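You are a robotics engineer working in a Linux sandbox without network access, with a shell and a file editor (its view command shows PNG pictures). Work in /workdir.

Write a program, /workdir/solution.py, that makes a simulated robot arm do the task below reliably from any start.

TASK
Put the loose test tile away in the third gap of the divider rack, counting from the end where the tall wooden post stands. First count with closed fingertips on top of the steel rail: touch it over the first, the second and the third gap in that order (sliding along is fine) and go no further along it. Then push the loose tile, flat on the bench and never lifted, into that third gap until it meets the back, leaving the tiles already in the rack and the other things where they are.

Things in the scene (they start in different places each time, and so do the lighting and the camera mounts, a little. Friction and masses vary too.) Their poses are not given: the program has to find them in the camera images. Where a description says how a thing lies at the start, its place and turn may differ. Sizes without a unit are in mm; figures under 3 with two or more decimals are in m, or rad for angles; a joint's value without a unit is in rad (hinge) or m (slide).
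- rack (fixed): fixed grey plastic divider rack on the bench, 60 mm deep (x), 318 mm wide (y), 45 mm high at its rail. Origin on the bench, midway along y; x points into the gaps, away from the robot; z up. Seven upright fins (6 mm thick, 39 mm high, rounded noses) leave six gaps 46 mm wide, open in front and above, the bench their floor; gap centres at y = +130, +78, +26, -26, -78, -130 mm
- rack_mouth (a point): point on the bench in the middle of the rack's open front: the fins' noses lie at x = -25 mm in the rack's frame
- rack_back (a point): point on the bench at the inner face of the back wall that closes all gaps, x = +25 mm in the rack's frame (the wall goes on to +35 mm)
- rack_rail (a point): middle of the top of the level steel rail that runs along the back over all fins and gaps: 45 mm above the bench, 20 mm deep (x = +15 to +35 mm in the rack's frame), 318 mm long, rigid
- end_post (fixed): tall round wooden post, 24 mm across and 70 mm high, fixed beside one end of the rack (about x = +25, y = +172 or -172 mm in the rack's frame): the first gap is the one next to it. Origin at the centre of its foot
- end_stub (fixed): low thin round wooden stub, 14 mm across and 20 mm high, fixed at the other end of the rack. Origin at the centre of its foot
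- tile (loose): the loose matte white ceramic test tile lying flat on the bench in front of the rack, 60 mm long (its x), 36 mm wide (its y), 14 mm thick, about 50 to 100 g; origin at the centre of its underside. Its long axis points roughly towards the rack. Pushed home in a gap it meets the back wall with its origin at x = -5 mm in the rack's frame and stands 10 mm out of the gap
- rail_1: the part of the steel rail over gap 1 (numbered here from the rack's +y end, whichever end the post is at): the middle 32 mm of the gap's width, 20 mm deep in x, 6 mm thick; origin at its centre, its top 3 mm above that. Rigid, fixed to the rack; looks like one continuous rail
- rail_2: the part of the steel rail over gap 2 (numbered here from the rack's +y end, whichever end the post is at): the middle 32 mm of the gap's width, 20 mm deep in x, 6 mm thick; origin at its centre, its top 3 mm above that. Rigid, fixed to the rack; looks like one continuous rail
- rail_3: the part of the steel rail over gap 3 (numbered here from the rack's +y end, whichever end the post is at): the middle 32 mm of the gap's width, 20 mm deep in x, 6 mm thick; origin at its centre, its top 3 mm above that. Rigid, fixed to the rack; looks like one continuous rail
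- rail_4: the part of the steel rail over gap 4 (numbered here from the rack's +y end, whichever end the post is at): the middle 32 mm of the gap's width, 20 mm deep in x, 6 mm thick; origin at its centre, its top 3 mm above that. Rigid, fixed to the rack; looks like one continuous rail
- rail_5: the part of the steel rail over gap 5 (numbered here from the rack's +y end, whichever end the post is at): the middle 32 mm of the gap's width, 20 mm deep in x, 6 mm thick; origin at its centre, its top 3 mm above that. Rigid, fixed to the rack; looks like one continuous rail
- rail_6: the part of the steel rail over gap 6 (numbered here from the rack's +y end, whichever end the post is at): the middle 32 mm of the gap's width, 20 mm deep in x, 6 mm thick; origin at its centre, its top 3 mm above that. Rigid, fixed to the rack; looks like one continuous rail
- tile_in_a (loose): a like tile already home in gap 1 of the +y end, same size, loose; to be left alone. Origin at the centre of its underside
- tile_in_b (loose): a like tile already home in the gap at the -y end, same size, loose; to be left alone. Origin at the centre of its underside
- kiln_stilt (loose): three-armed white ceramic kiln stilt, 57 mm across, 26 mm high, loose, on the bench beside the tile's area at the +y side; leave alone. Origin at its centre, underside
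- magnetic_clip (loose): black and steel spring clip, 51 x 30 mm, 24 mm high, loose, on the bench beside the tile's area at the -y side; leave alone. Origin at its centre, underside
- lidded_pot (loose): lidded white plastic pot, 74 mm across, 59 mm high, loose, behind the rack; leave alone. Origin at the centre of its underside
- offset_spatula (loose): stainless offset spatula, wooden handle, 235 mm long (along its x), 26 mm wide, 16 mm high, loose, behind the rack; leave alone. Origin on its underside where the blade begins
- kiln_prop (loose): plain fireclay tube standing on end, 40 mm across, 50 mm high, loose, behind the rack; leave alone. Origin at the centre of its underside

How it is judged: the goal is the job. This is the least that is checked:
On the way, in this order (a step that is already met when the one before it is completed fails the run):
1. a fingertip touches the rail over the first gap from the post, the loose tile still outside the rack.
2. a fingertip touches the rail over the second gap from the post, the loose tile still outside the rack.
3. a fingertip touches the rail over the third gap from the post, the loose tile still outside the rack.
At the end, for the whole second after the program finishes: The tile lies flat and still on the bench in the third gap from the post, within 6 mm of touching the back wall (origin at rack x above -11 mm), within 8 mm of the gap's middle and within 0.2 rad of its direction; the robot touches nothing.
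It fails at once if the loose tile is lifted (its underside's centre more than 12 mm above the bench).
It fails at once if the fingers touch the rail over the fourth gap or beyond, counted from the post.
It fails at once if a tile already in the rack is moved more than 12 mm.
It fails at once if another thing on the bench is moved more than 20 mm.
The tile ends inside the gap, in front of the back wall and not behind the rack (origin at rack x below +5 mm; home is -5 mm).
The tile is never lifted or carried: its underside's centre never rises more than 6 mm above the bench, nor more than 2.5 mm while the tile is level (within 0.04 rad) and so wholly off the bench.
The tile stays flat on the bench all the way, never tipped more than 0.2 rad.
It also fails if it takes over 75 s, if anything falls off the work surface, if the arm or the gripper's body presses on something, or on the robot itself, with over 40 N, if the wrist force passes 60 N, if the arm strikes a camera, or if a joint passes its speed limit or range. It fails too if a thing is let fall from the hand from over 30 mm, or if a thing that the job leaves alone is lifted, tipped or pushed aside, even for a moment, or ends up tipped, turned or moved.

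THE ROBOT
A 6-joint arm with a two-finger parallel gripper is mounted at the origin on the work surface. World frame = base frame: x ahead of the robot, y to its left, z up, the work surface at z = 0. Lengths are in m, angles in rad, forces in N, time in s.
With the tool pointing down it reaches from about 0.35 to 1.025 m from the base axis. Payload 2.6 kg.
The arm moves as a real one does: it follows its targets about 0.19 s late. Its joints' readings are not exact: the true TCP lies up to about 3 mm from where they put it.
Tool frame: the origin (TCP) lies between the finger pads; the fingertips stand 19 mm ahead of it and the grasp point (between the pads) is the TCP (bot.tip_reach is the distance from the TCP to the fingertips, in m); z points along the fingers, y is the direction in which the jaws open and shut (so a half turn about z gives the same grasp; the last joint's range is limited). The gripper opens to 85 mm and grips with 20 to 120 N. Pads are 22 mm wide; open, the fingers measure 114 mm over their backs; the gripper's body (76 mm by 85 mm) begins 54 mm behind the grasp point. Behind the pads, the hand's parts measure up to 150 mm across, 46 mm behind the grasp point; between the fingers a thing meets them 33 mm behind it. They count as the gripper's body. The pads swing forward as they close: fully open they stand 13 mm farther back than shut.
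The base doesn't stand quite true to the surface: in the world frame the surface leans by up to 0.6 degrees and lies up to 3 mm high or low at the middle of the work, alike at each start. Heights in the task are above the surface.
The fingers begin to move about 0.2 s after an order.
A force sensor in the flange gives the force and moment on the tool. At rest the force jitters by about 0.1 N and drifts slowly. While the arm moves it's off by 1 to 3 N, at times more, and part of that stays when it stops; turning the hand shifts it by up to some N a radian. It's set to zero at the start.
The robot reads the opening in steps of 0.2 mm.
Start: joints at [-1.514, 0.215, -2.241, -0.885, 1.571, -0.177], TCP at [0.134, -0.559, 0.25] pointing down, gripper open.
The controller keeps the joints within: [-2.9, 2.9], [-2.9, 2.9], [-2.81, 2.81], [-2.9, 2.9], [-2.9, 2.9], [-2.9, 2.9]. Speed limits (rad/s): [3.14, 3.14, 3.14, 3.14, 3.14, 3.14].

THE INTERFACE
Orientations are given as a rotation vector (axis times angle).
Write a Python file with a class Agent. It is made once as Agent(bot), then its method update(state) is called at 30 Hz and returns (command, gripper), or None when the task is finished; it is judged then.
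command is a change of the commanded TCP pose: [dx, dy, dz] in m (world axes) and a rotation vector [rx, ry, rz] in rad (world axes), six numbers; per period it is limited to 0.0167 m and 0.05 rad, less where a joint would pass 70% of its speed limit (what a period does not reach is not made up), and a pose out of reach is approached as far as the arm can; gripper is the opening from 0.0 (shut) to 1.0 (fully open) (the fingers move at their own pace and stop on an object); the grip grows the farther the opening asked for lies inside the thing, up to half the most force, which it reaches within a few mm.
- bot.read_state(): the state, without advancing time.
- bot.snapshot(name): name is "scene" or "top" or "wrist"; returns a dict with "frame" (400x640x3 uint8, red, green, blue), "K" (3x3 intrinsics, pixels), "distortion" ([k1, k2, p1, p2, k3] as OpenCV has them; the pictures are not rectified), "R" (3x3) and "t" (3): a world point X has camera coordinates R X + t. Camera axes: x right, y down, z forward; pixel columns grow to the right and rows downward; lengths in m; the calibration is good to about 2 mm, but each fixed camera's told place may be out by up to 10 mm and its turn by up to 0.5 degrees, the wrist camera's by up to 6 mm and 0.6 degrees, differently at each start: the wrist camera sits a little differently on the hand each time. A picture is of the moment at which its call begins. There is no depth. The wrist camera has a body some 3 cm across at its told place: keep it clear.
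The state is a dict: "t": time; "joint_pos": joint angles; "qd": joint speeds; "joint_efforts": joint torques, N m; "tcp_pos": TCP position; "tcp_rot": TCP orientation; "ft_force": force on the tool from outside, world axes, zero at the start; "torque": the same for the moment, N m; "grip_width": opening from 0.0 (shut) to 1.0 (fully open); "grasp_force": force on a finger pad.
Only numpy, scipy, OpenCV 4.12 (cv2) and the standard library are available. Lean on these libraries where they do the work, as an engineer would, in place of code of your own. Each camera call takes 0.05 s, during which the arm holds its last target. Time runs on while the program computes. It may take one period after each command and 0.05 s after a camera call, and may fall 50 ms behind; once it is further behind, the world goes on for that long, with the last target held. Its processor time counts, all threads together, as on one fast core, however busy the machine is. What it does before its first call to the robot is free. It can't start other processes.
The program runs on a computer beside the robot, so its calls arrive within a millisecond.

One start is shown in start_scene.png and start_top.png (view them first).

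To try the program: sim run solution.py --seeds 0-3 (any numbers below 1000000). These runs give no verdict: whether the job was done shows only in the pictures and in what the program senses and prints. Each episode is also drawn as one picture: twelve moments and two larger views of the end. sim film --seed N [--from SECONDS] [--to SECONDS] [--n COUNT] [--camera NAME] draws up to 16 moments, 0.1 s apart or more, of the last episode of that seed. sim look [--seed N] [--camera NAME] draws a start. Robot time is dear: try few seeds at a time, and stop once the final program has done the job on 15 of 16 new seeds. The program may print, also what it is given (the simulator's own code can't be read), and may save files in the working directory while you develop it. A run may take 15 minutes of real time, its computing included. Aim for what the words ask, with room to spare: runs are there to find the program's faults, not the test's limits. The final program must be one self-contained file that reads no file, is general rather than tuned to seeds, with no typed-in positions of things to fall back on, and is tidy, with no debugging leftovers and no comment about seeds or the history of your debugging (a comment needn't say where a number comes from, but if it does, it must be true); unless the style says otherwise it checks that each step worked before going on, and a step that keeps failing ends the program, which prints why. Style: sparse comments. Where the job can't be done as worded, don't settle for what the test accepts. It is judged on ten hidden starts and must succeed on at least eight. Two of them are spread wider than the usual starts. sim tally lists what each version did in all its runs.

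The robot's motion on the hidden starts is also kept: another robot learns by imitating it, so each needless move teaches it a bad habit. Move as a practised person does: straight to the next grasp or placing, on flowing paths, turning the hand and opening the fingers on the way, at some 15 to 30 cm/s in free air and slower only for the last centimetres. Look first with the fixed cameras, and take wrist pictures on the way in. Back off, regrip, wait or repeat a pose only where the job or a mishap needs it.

View /workdir/start_scene.png

View /workdir/start_top.png

```bash
cd /workdir; ls -la; sim --help; which python python3; python3 -c "import cv2,scipy,numpy;print(cv2.__version__,scipy.__version__,numpy.__version__)"; nproc
```

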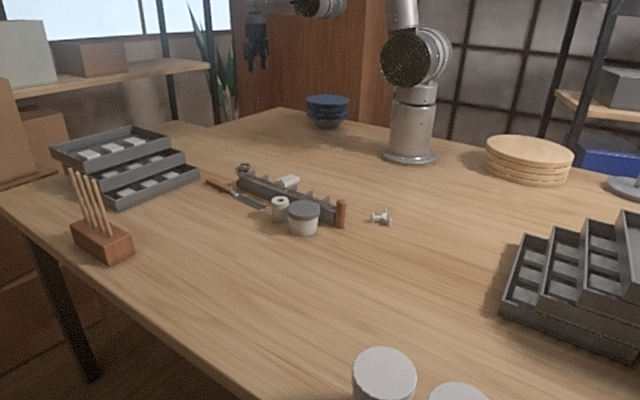

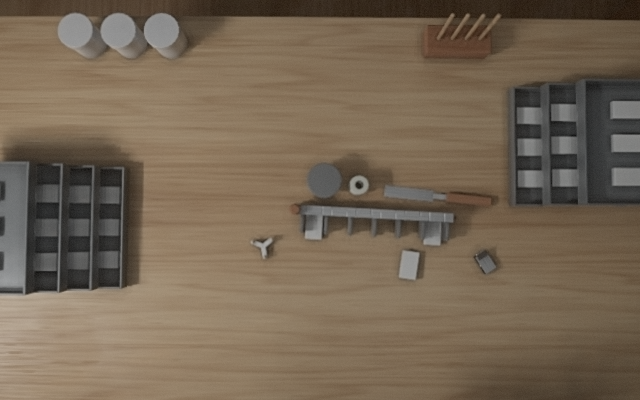

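```text
total 664
drwxr-xr-x  3 agent agent   4096 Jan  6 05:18 .
drwxr-xr-x 23 root  root    4096 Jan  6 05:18 ..
drwxr-xr-x  2 agent agent   4096 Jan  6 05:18 pics
-rw-r--r--  1 agent agent 372563 Jan  1  1970 start_scene.png
-rw-r--r--  1 agent agent 293282 Jan  1  1970 start_top.png
usage: sim [-h] {run,look,film,tally} ...

positional arguments:
  {run,look,film,tally}

options:
  -h, --help            show this help message and exit
/bin/python
/bin/python3
4.12.0 1.16.1 2.3.5
4
```

```bash
cd /workdir; for c in run look film tally; do sim $c --help; done; ls pics; for s in 1 2 3 4 5 6; do sim look --seed $s --camera top; done; ls -la pics .
```

```text
usage: sim run [-h] [--seeds SEEDS] [--film] program

positional arguments:
  program

options:
  -h, --help     show this help message and exit
  --seeds SEEDS
  --film
usage: sim look [-h] [--seed SEED] [--camera CAMERA]

options:
  -h, --help       show this help message and exit
  --seed SEED
  --camera CAMERA
usage: sim film [-h] [--seed SEED] [--from START] [--to STOP] [--n N]
                [--camera CAMERA]

options:
  -h, --help       show this help message and exit
  --seed SEED
  --from START
  --to STOP
  --n N
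  --camera CAMERA
usage: sim tally [-h] [program]

positional arguments:
  program

options:
  -h, --help  show this help message and exit
picture: /workdir/pics/look_1.png
picture: /workdir/pics/look_2.png
picture: /workdir/pics/look_3.png
picture: /workdir/pics/look_4.png
picture: /workdir/pics/look_5.png
picture: /workdir/pics/look_6.png
.:
total 664
drwxr-xr-x  3 agent agent   4096 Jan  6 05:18 .
drwxr-xr-x 23 root  root    4096 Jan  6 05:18 ..
drwxr-xr-x  2 agent agent   4096 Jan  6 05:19 pics
-rw-r--r--  1 agent agent 372563 Jan  1  1970 start_scene.png
-rw-r--r--  1 agent agent 293282 Jan  1  1970 start_top.png

pics:
total 1748
drwxr-xr-x 2 agent agent   4096 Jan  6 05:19 .
drwxr-xr-x 3 agent agent   4096 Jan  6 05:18 ..
-rw-r--r-- 1 agent agent 299440 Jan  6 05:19 look_1.png
-rw-r--r-- 1 agent agent 294678 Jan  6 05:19 look_2.png
-rw-r--r-- 1 agent agent 290553 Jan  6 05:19 look_3.png
-rw-r--r-- 1 agent agent 292837 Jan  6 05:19 look_4.png
-rw-r--r-- 1 agent agent 296709 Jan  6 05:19 look_5.png
-rw-r--r-- 1 agent agent 295844 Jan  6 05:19 look_6.png
```

```bash
cd /workdir; mkdir -p dev; cat > dev/grab.py <<'E'
import numpy as np, pickle, time, os
class Agent:
    def __init__(s,bot):
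        s.bot=bot
    def update(s,st):
        d={n:s.bot.snapshot(n) for n in ('top','scene','wrist')}
        d['st']=st
        k=len([f for f in os.listdir('/workdir/dev') if f.startswith('g_')])
        pickle.dump(d,open('/workdir/dev/g_%d_%d.pkl'%(k,int(d['top']['frame'].sum()%1000)),'wb'))
        np.set_printoptions(precision=4,suppress=True)
        print(st, s.bot.tip_reach, [a for a in dir(s.bot) if a[0]!='_'])
        for n in ('top','scene','wrist'):
            c=d[n]; print(n,c['K'],c['distortion'],c['R'],-np.array(c['R']).T@c['t'])
        return None
E
sim run dev/grab.py --seeds 0; python -c "
import cv2,numpy as np
im=[cv2.imread('pics/look_%d.png'%i) for i in range(1,7)]
cv2.imwrite('dev/m.png',np.vstack([np.hstack(im[i:i+2]) for i in (0,2,4)]))"; ls dev
```

View /workdir/dev/m.png

```text
seed 0: ran (1.45 s)
  peaks (forces smoothed over 0.04 s; joint_speed as a share of its limit): {'wrist_N': 1.22, 'joint_speed': 0.0}
  printed:
    {'t': 0.0, 'joint_pos': array([-1.5133,  0.2207, -2.2463, -0.8809,  1.5708, -0.1775]), 'qd': array([ 0.0004,  0.0073, -0.0101,  0.0065, -0.002 ,  0.0001]), 'joint_efforts': array([ -0.2703, -34.8107,  21.6899,  -6.4875,  -0.0053,   0.0029]), 'tcp_pos': array([ 0.1337, -0.555 ,  0.2436]), 'tcp_rot': array([-2.4575,  1.9385,  0.0159]), 'ft_force': array([0., 0., 0.]), 'torque': array([-0.    , -0.0006,  0.0004]), 'grasp_force': 0.0, 'grip_width': 1.0001170960187353} 0.019 ['MotionError', 'read_state', 'snapshot', 'tip_reach']
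    top [[547.7451   0.     315.9292]
     [  0.     547.7451 190.9666]
     [  0.       0.       1.    ]] [-0.0219  0.      0.      0.      0.    ] [[-0.0102 -0.9999  0.0025]
     [-0.9974  0.01   -0.0715]
     [ 0.0714 -0.0032 -0.9974]] [ 0.5007 -0.0015  1.1949]
    scene [[374.1292   0.     321.295 ]
     [  0.     374.1292 199.4234]
     [  0.       0.       1.    ]] [-0.0596  0.      0.      0.      0.    ] [[-0.5635  0.8261  0.0061]
     [ 0.3954  0.2762 -0.876 ]
     [-0.7253 -0.4912 -0.4823]] [1.1856 0.4287 0.4623]
    wrist [[333.3975   0.     318.7617]
     [  0.     333.3975 200.3361]
     [  0.       0.       1.    ]] [0.0088 0.     0.     0.     0.    ] [[-0.9724 -0.2333 -0.0038]
     [-0.2207  0.9146  0.3388]
     [-0.0756  0.3303 -0.9408]] [ 0.176  -0.63    0.3653]
1 run
g_0_955.pkl
grab.py
m.png
```

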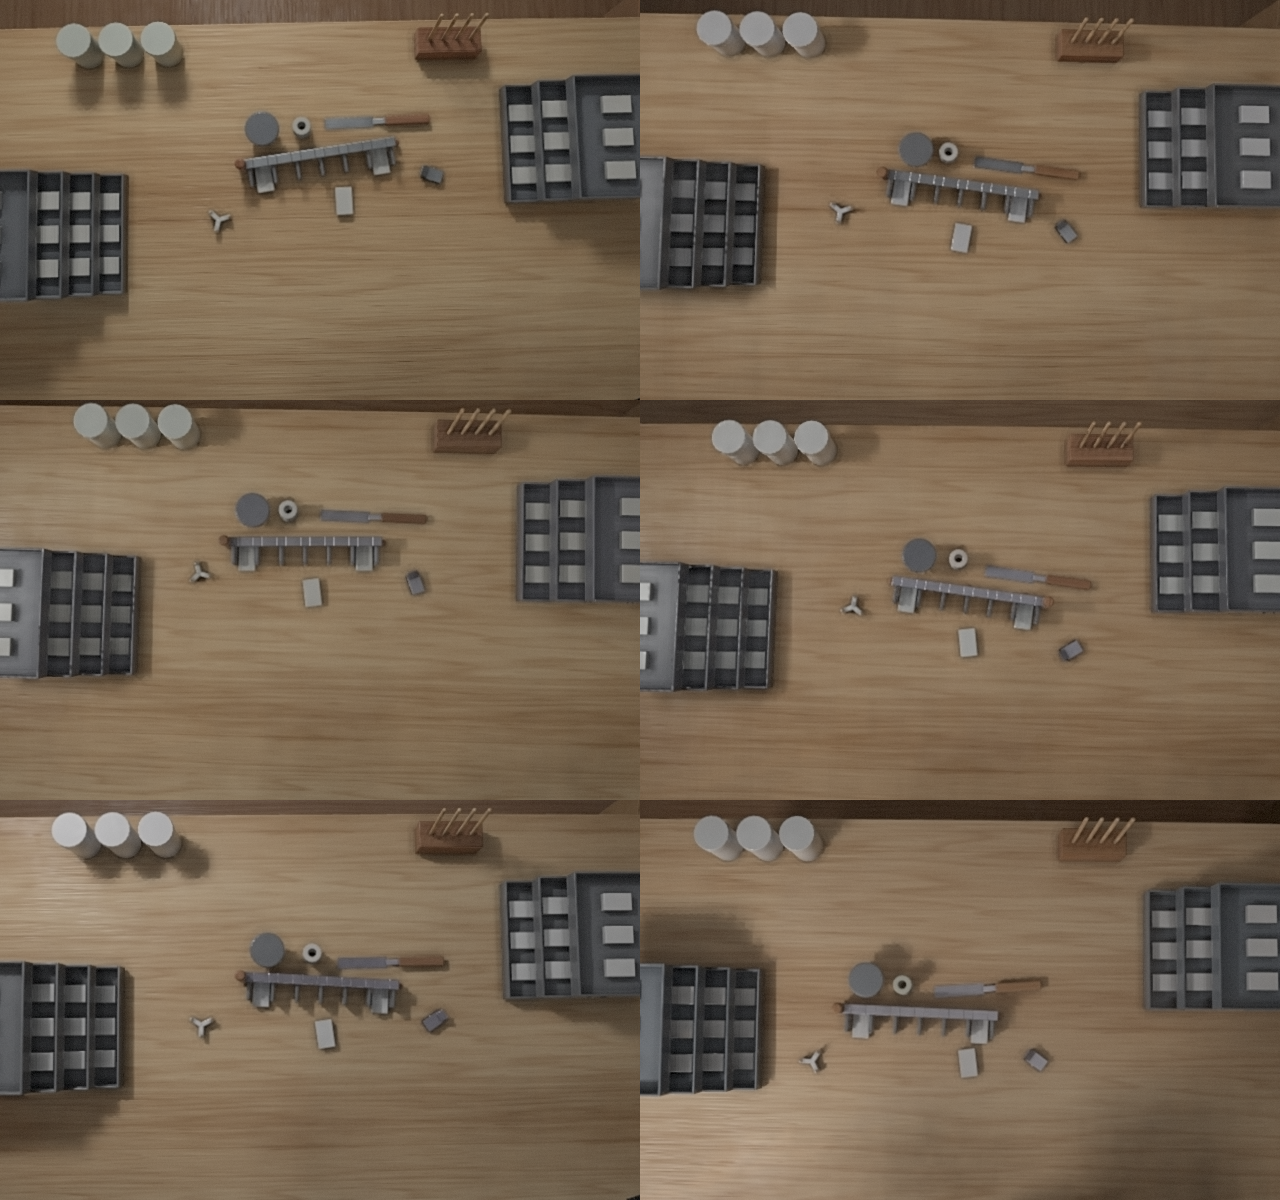

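```bash
cd /workdir; for s in 7 8 9 10 11 12 13 14 15 16 17 18; do sim look --seed $s --camera top >/dev/null; done; python -c "
import cv2,numpy as np,pickle,glob
im=[cv2.resize(cv2.imread('pics/look_%d.png'%i)[90:310,160:520],None,fx=1.5,fy=1.5,interpolation=cv2.INTER_CUBIC) for i in range(7,19)]
cv2.imwrite('dev/m.png',np.vstack([np.hstack(im[i:i+3]) for i in (0,3,6,9)]))
d=pickle.load(open(glob.glob('dev/g_0*')[0],'rb'))
a=cv2.resize(d['top']['frame'][150:300,240:510,::-1],None,fx=4.74,fy=4.74,interpolation=cv2.INTER_CUBIC)
b=np.hstack([d['wrist']['frame'][...,::-1],cv2.resize(d['scene']['frame'][130:255,200:400,::-1],(640,400),interpolation=cv2.INTER_CUBIC)])
cv2.imwrite('dev/m2.png',np.vstack([a[:,:1280],b]))
"
```

View /workdir/dev/m.png

View /workdir/dev/m2.png

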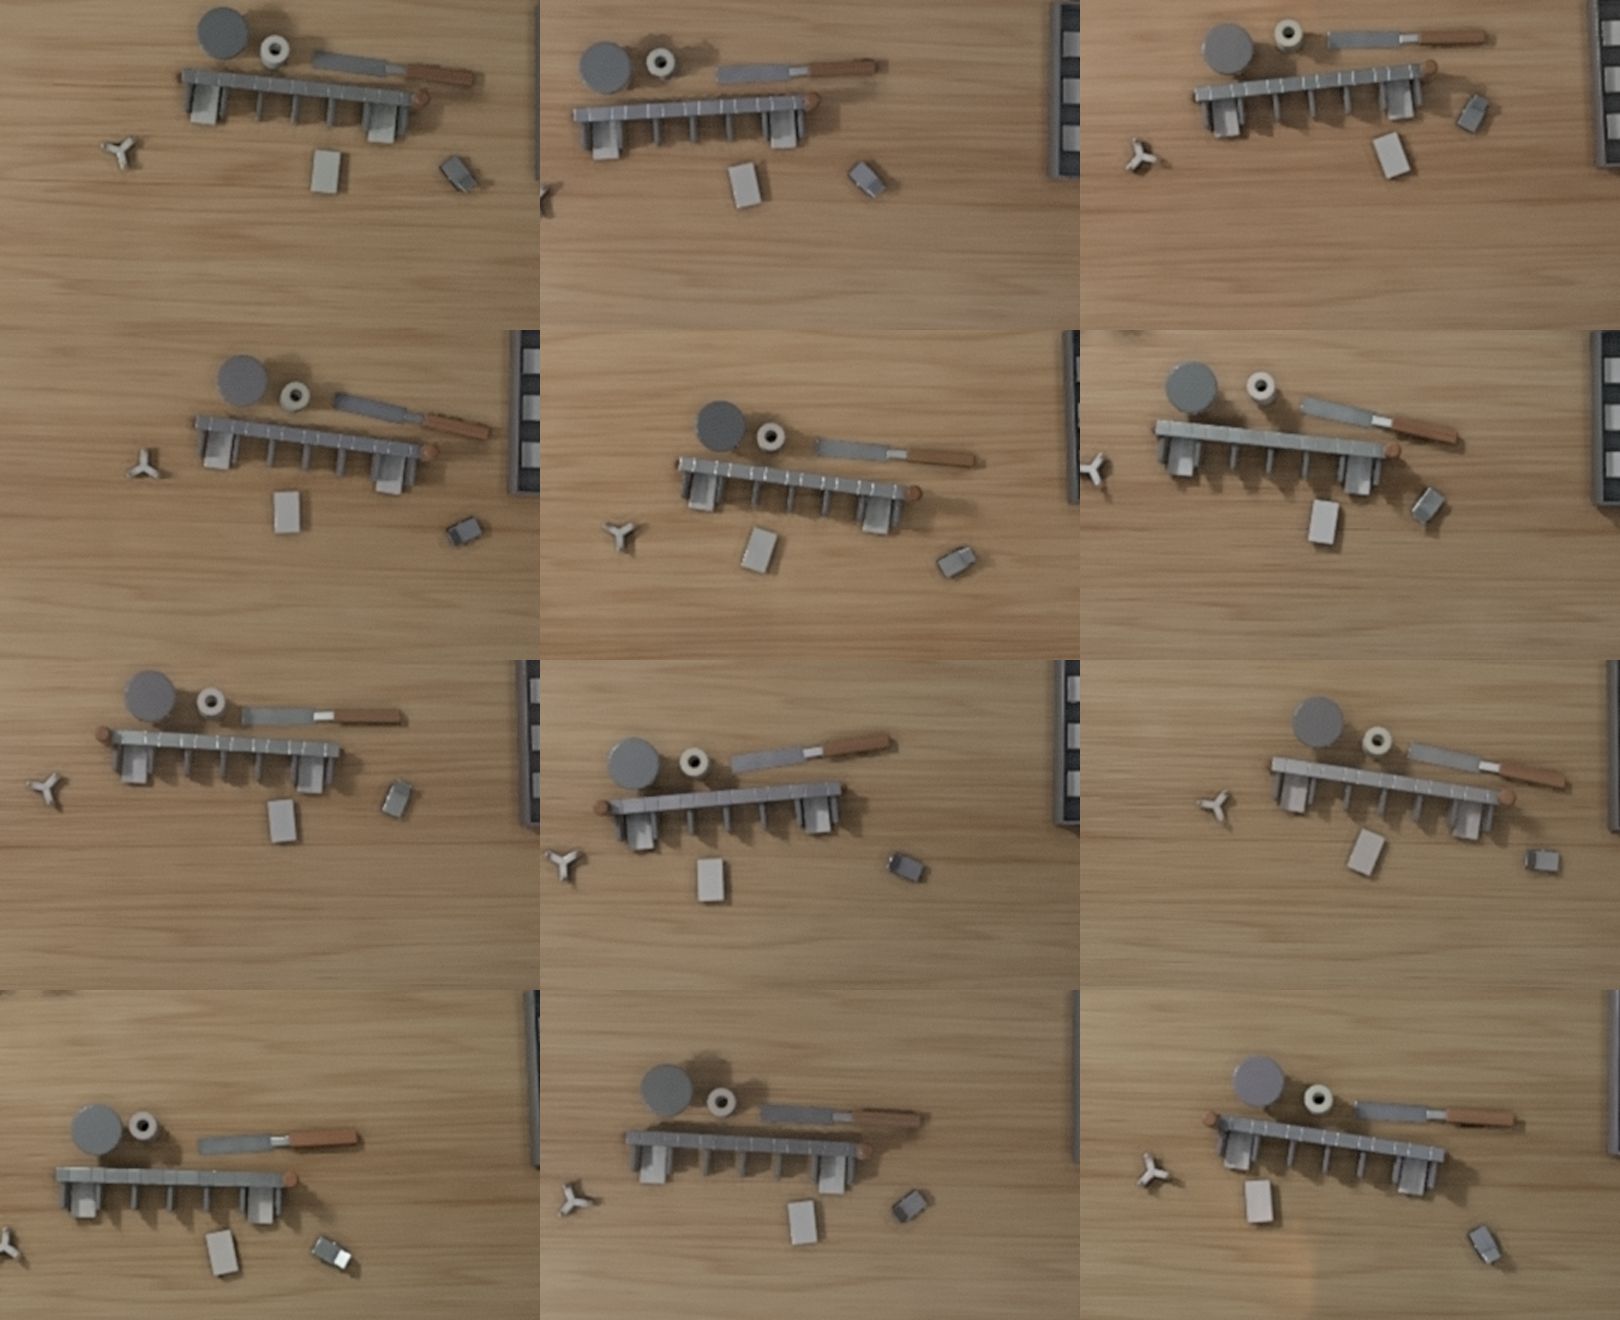

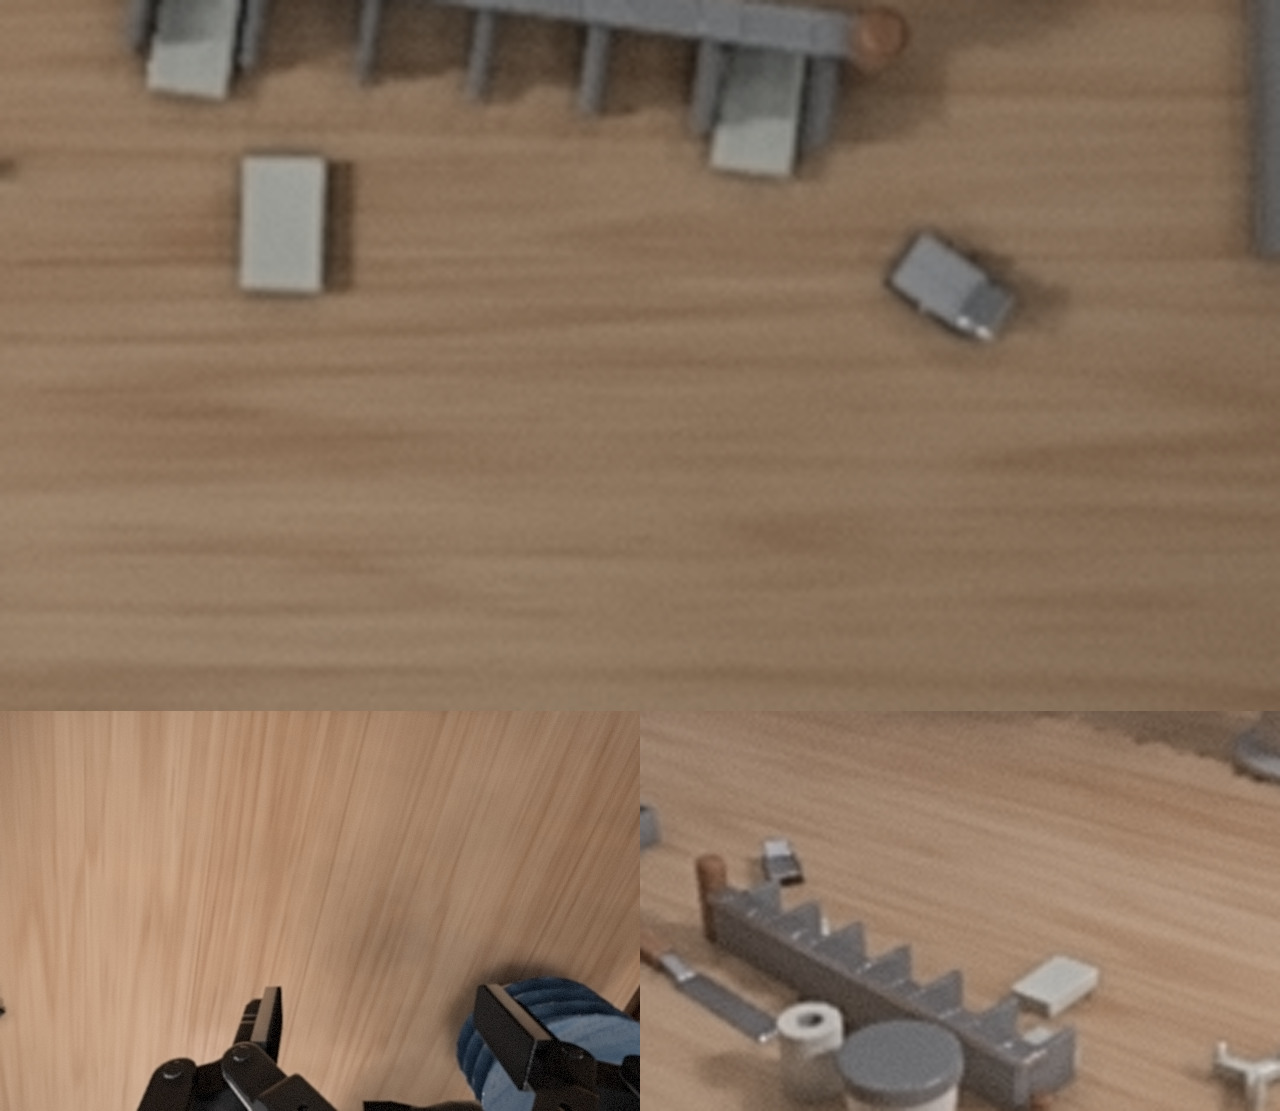

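```bash
cd /workdir; cat > dev/top.py <<'E'
import numpy as np, cv2
from scipy.spatial.transform import Rotation as Rot
def rz(a):
    c,s=np.cos(a),np.sin(a); return np.array([[c,-s,0],[s,c,0],[0,0,1.]])
class View:
    def __init__(s,shot):
        s.img=np.asarray(shot['frame']); s.K=np.array(shot['K'],float); s.dist=np.array(shot['distortion'],float)
        s.R=np.array(shot['R'],float); s.t=np.array(shot['t'],float)
    def project(s,X):
        c=X@s.R.T+s.t; p=c[...,:2]/c[...,2:]
        r2=(p*p).sum(-1,keepdims=True)
        p=p*(1+s.dist[0]*r2+s.dist[1]*r2*r2)
        return p*np.diag(s.K)[:2]+s.K[:2,2]
    def plan(s,xs,ys,z,pose=(0,0,0)):
        X=np.stack(np.broadcast_arrays(xs[:,None],ys[None,:],z),-1)@rz(pose[2]).T+[pose[0],pose[1],0]
        return cv2.remap(s.img,s.project(X).astype(np.float32),None,cv2.INTER_LINEAR,borderMode=cv2.BORDER_REPLICATE).astype(np.float32)
def warmth(im): return (im[...,0]-im[...,2])/(im.sum(-1)+20)
def grey(im):
    w=warmth(im); m=np.median(w); return np.clip((m-w)/m/0.7,0,1)
def rack_t(x,y):
    ay=np.abs(y); fin=np.abs((y+26)%52-26)
    solid=((x>15)&(x<35)&(ay<159))|((x>-25)&(x<35)&(ay<160)&((fin<4)|(ay>104)))
    near=(x>-45)&(x<45)&(ay<185)
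    return solid,near
def tile_t(x,y):
    return (abs(x)<30)&(abs(y)<18),(abs(x)<42)&(abs(y)<30)
def match(g,shape,half,step,angles):
    u=np.arange(-half[0],half[0]+1)*step*1e3; v=np.arange(-half[1],half[1]+1)*step*1e3
    U,V=np.meshgrid(u,v,indexing='ij'); best=(-9,)
    for a in angles:
        s,n=shape(np.cos(a)*U+np.sin(a)*V,-np.sin(a)*U+np.cos(a)*V); o=n&~s
        T=(s/s.sum()-o/o.sum()).astype(np.float32)
        r=cv2.matchTemplate(g,T,cv2.TM_CCORR); _,m,_,l=cv2.minMaxLoc(r)
        if m>best[0]: best=(m,l[1]+half[0],l[0]+half[1],a)
    return best
def find(v):
    xs=np.arange(.25,1.1,.004); ys=np.arange(-.55,.55,.004)
    g=grey(v.plan(xs,ys,.04))
    m,i,j,a=match(g,rack_t,(36,50),.004,np.arange(-.6,.61,.04))
    rack=np.array([xs[i],ys[j],a])
    xs=np.arange(-.25,-.0,.002); ys=np.arange(-.26,.26,.002)
    im=v.plan(xs,ys,.014,rack); g=grey(im)*np.clip(im[...,2]/np.median(im[...,2])-1,0,.6)/.6
    m2,i,j,a=match(g,tile_t,(25,25),.002,np.arange(-.8,.81,.05))
    tile=np.array([xs[i],ys[j],a])
    red=[]
    for sg in (1,-1):
        im=v.plan(np.arange(.017,.034,.002),sg*np.arange(.164,.181,.002),.07,rack)
        red.append(np.mean((im[...,0]-im[...,1])/im.sum(-1)))
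    return rack,tile,m,m2,red
if __name__=='__main__':
    import pickle,glob,time
    np.set_printoptions(precision=3,suppress=True)
    d=pickle.load(open(glob.glob('/workdir/dev/g_0*')[0],'rb'))['top']
    for i in range(0,19):
        if i: d['frame']=cv2.imread('/workdir/pics/look_%d.png'%i)[...,::-1].copy()
        t=time.process_time(); r=find(View(d)); print(i,r[0],r[1],np.array(r[2:4]),np.array(r[4]),round(time.process_time()-t,3))
E
python dev/top.py
```

```text
0 [ 0.654 -0.058 -0.16 ] [-0.094  0.076  0.1  ] [0.749 0.911] [0.079 0.11 ] 0.078
1 [ 0.642 -0.018  0.12 ] [-0.082 -0.038 -0.05 ] [0.786 0.877] [0.099 0.064] 0.073
2 [ 0.574 -0.014 -0.16 ] [-0.088 -0.014 -0.05 ] [0.801 0.873] [0.099 0.087] 0.072
3 [0.666 0.018 0.   ] [-0.084 -0.014  0.   ] [0.774 0.693] [0.085 0.063] 0.072
4 [ 0.558 -0.026 -0.16 ] [-0.082 -0.016  0.25 ] [0.766 0.905] [0.073 0.096] 0.072
5 [ 0.582 -0.014 -0.08 ] [-0.088 -0.016  0.2  ] [0.76  0.893] [0.082 0.061] 0.073
6 [ 0.514  0.074 -0.04 ] [-0.08  -0.106  0.15 ] [0.753 0.652] [0.089 0.074] 0.073
7 [ 0.65  -0.094 -0.12 ] [-0.088 -0.052  0.   ] [0.775 0.872] [0.07  0.104] 0.072
8 [0.622 0.11  0.04 ] [-0.086 -0.068  0.15 ] [0.802 0.844] [0.076 0.104] 0.072
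9 [ 0.658 -0.002  0.08 ] [-0.088 -0.108  0.25 ] [0.758 0.913] [0.068 0.099] 0.072
10 [ 0.622 -0.106 -0.16 ] [-0.084  0.014  0.15 ] [0.778 0.891] [0.077 0.114] 0.071
11 [ 0.562 -0.026 -0.12 ] [-0.078  0.034 -0.25 ] [0.751 0.863] [0.073 0.11 ] 0.073
12 [ 0.622  0.058 -0.12 ] [-0.084 -0.086 -0.05 ] [0.809 0.938] [0.066 0.1  ] 0.072
13 [ 0.658  0.01  -0.08 ] [-0.078 -0.09   0.15 ] [0.762 0.894] [0.087 0.072] 0.072
14 [0.578 0.062 0.08 ] [-0.086  0.032 -0.05 ] [0.789 0.906] [0.099 0.076] 0.073
15 [ 0.602 -0.102 -0.16 ] [-0.078  0.012 -0.25 ] [0.801 0.88 ] [0.069 0.095] 0.072
16 [ 0.51   0.086 -0.04 ] [-0.08  -0.074  0.25 ] [0.823 0.891] [0.073 0.111] 0.072
17 [ 0.558  0.038 -0.08 ] [-0.082 -0.088  0.15 ] [0.761 0.812] [0.067 0.092] 0.072
18 [ 0.566 -0.022 -0.16 ] [-0.08   0.086  0.2  ] [0.801 0.922] [0.086 0.071] 0.072
```

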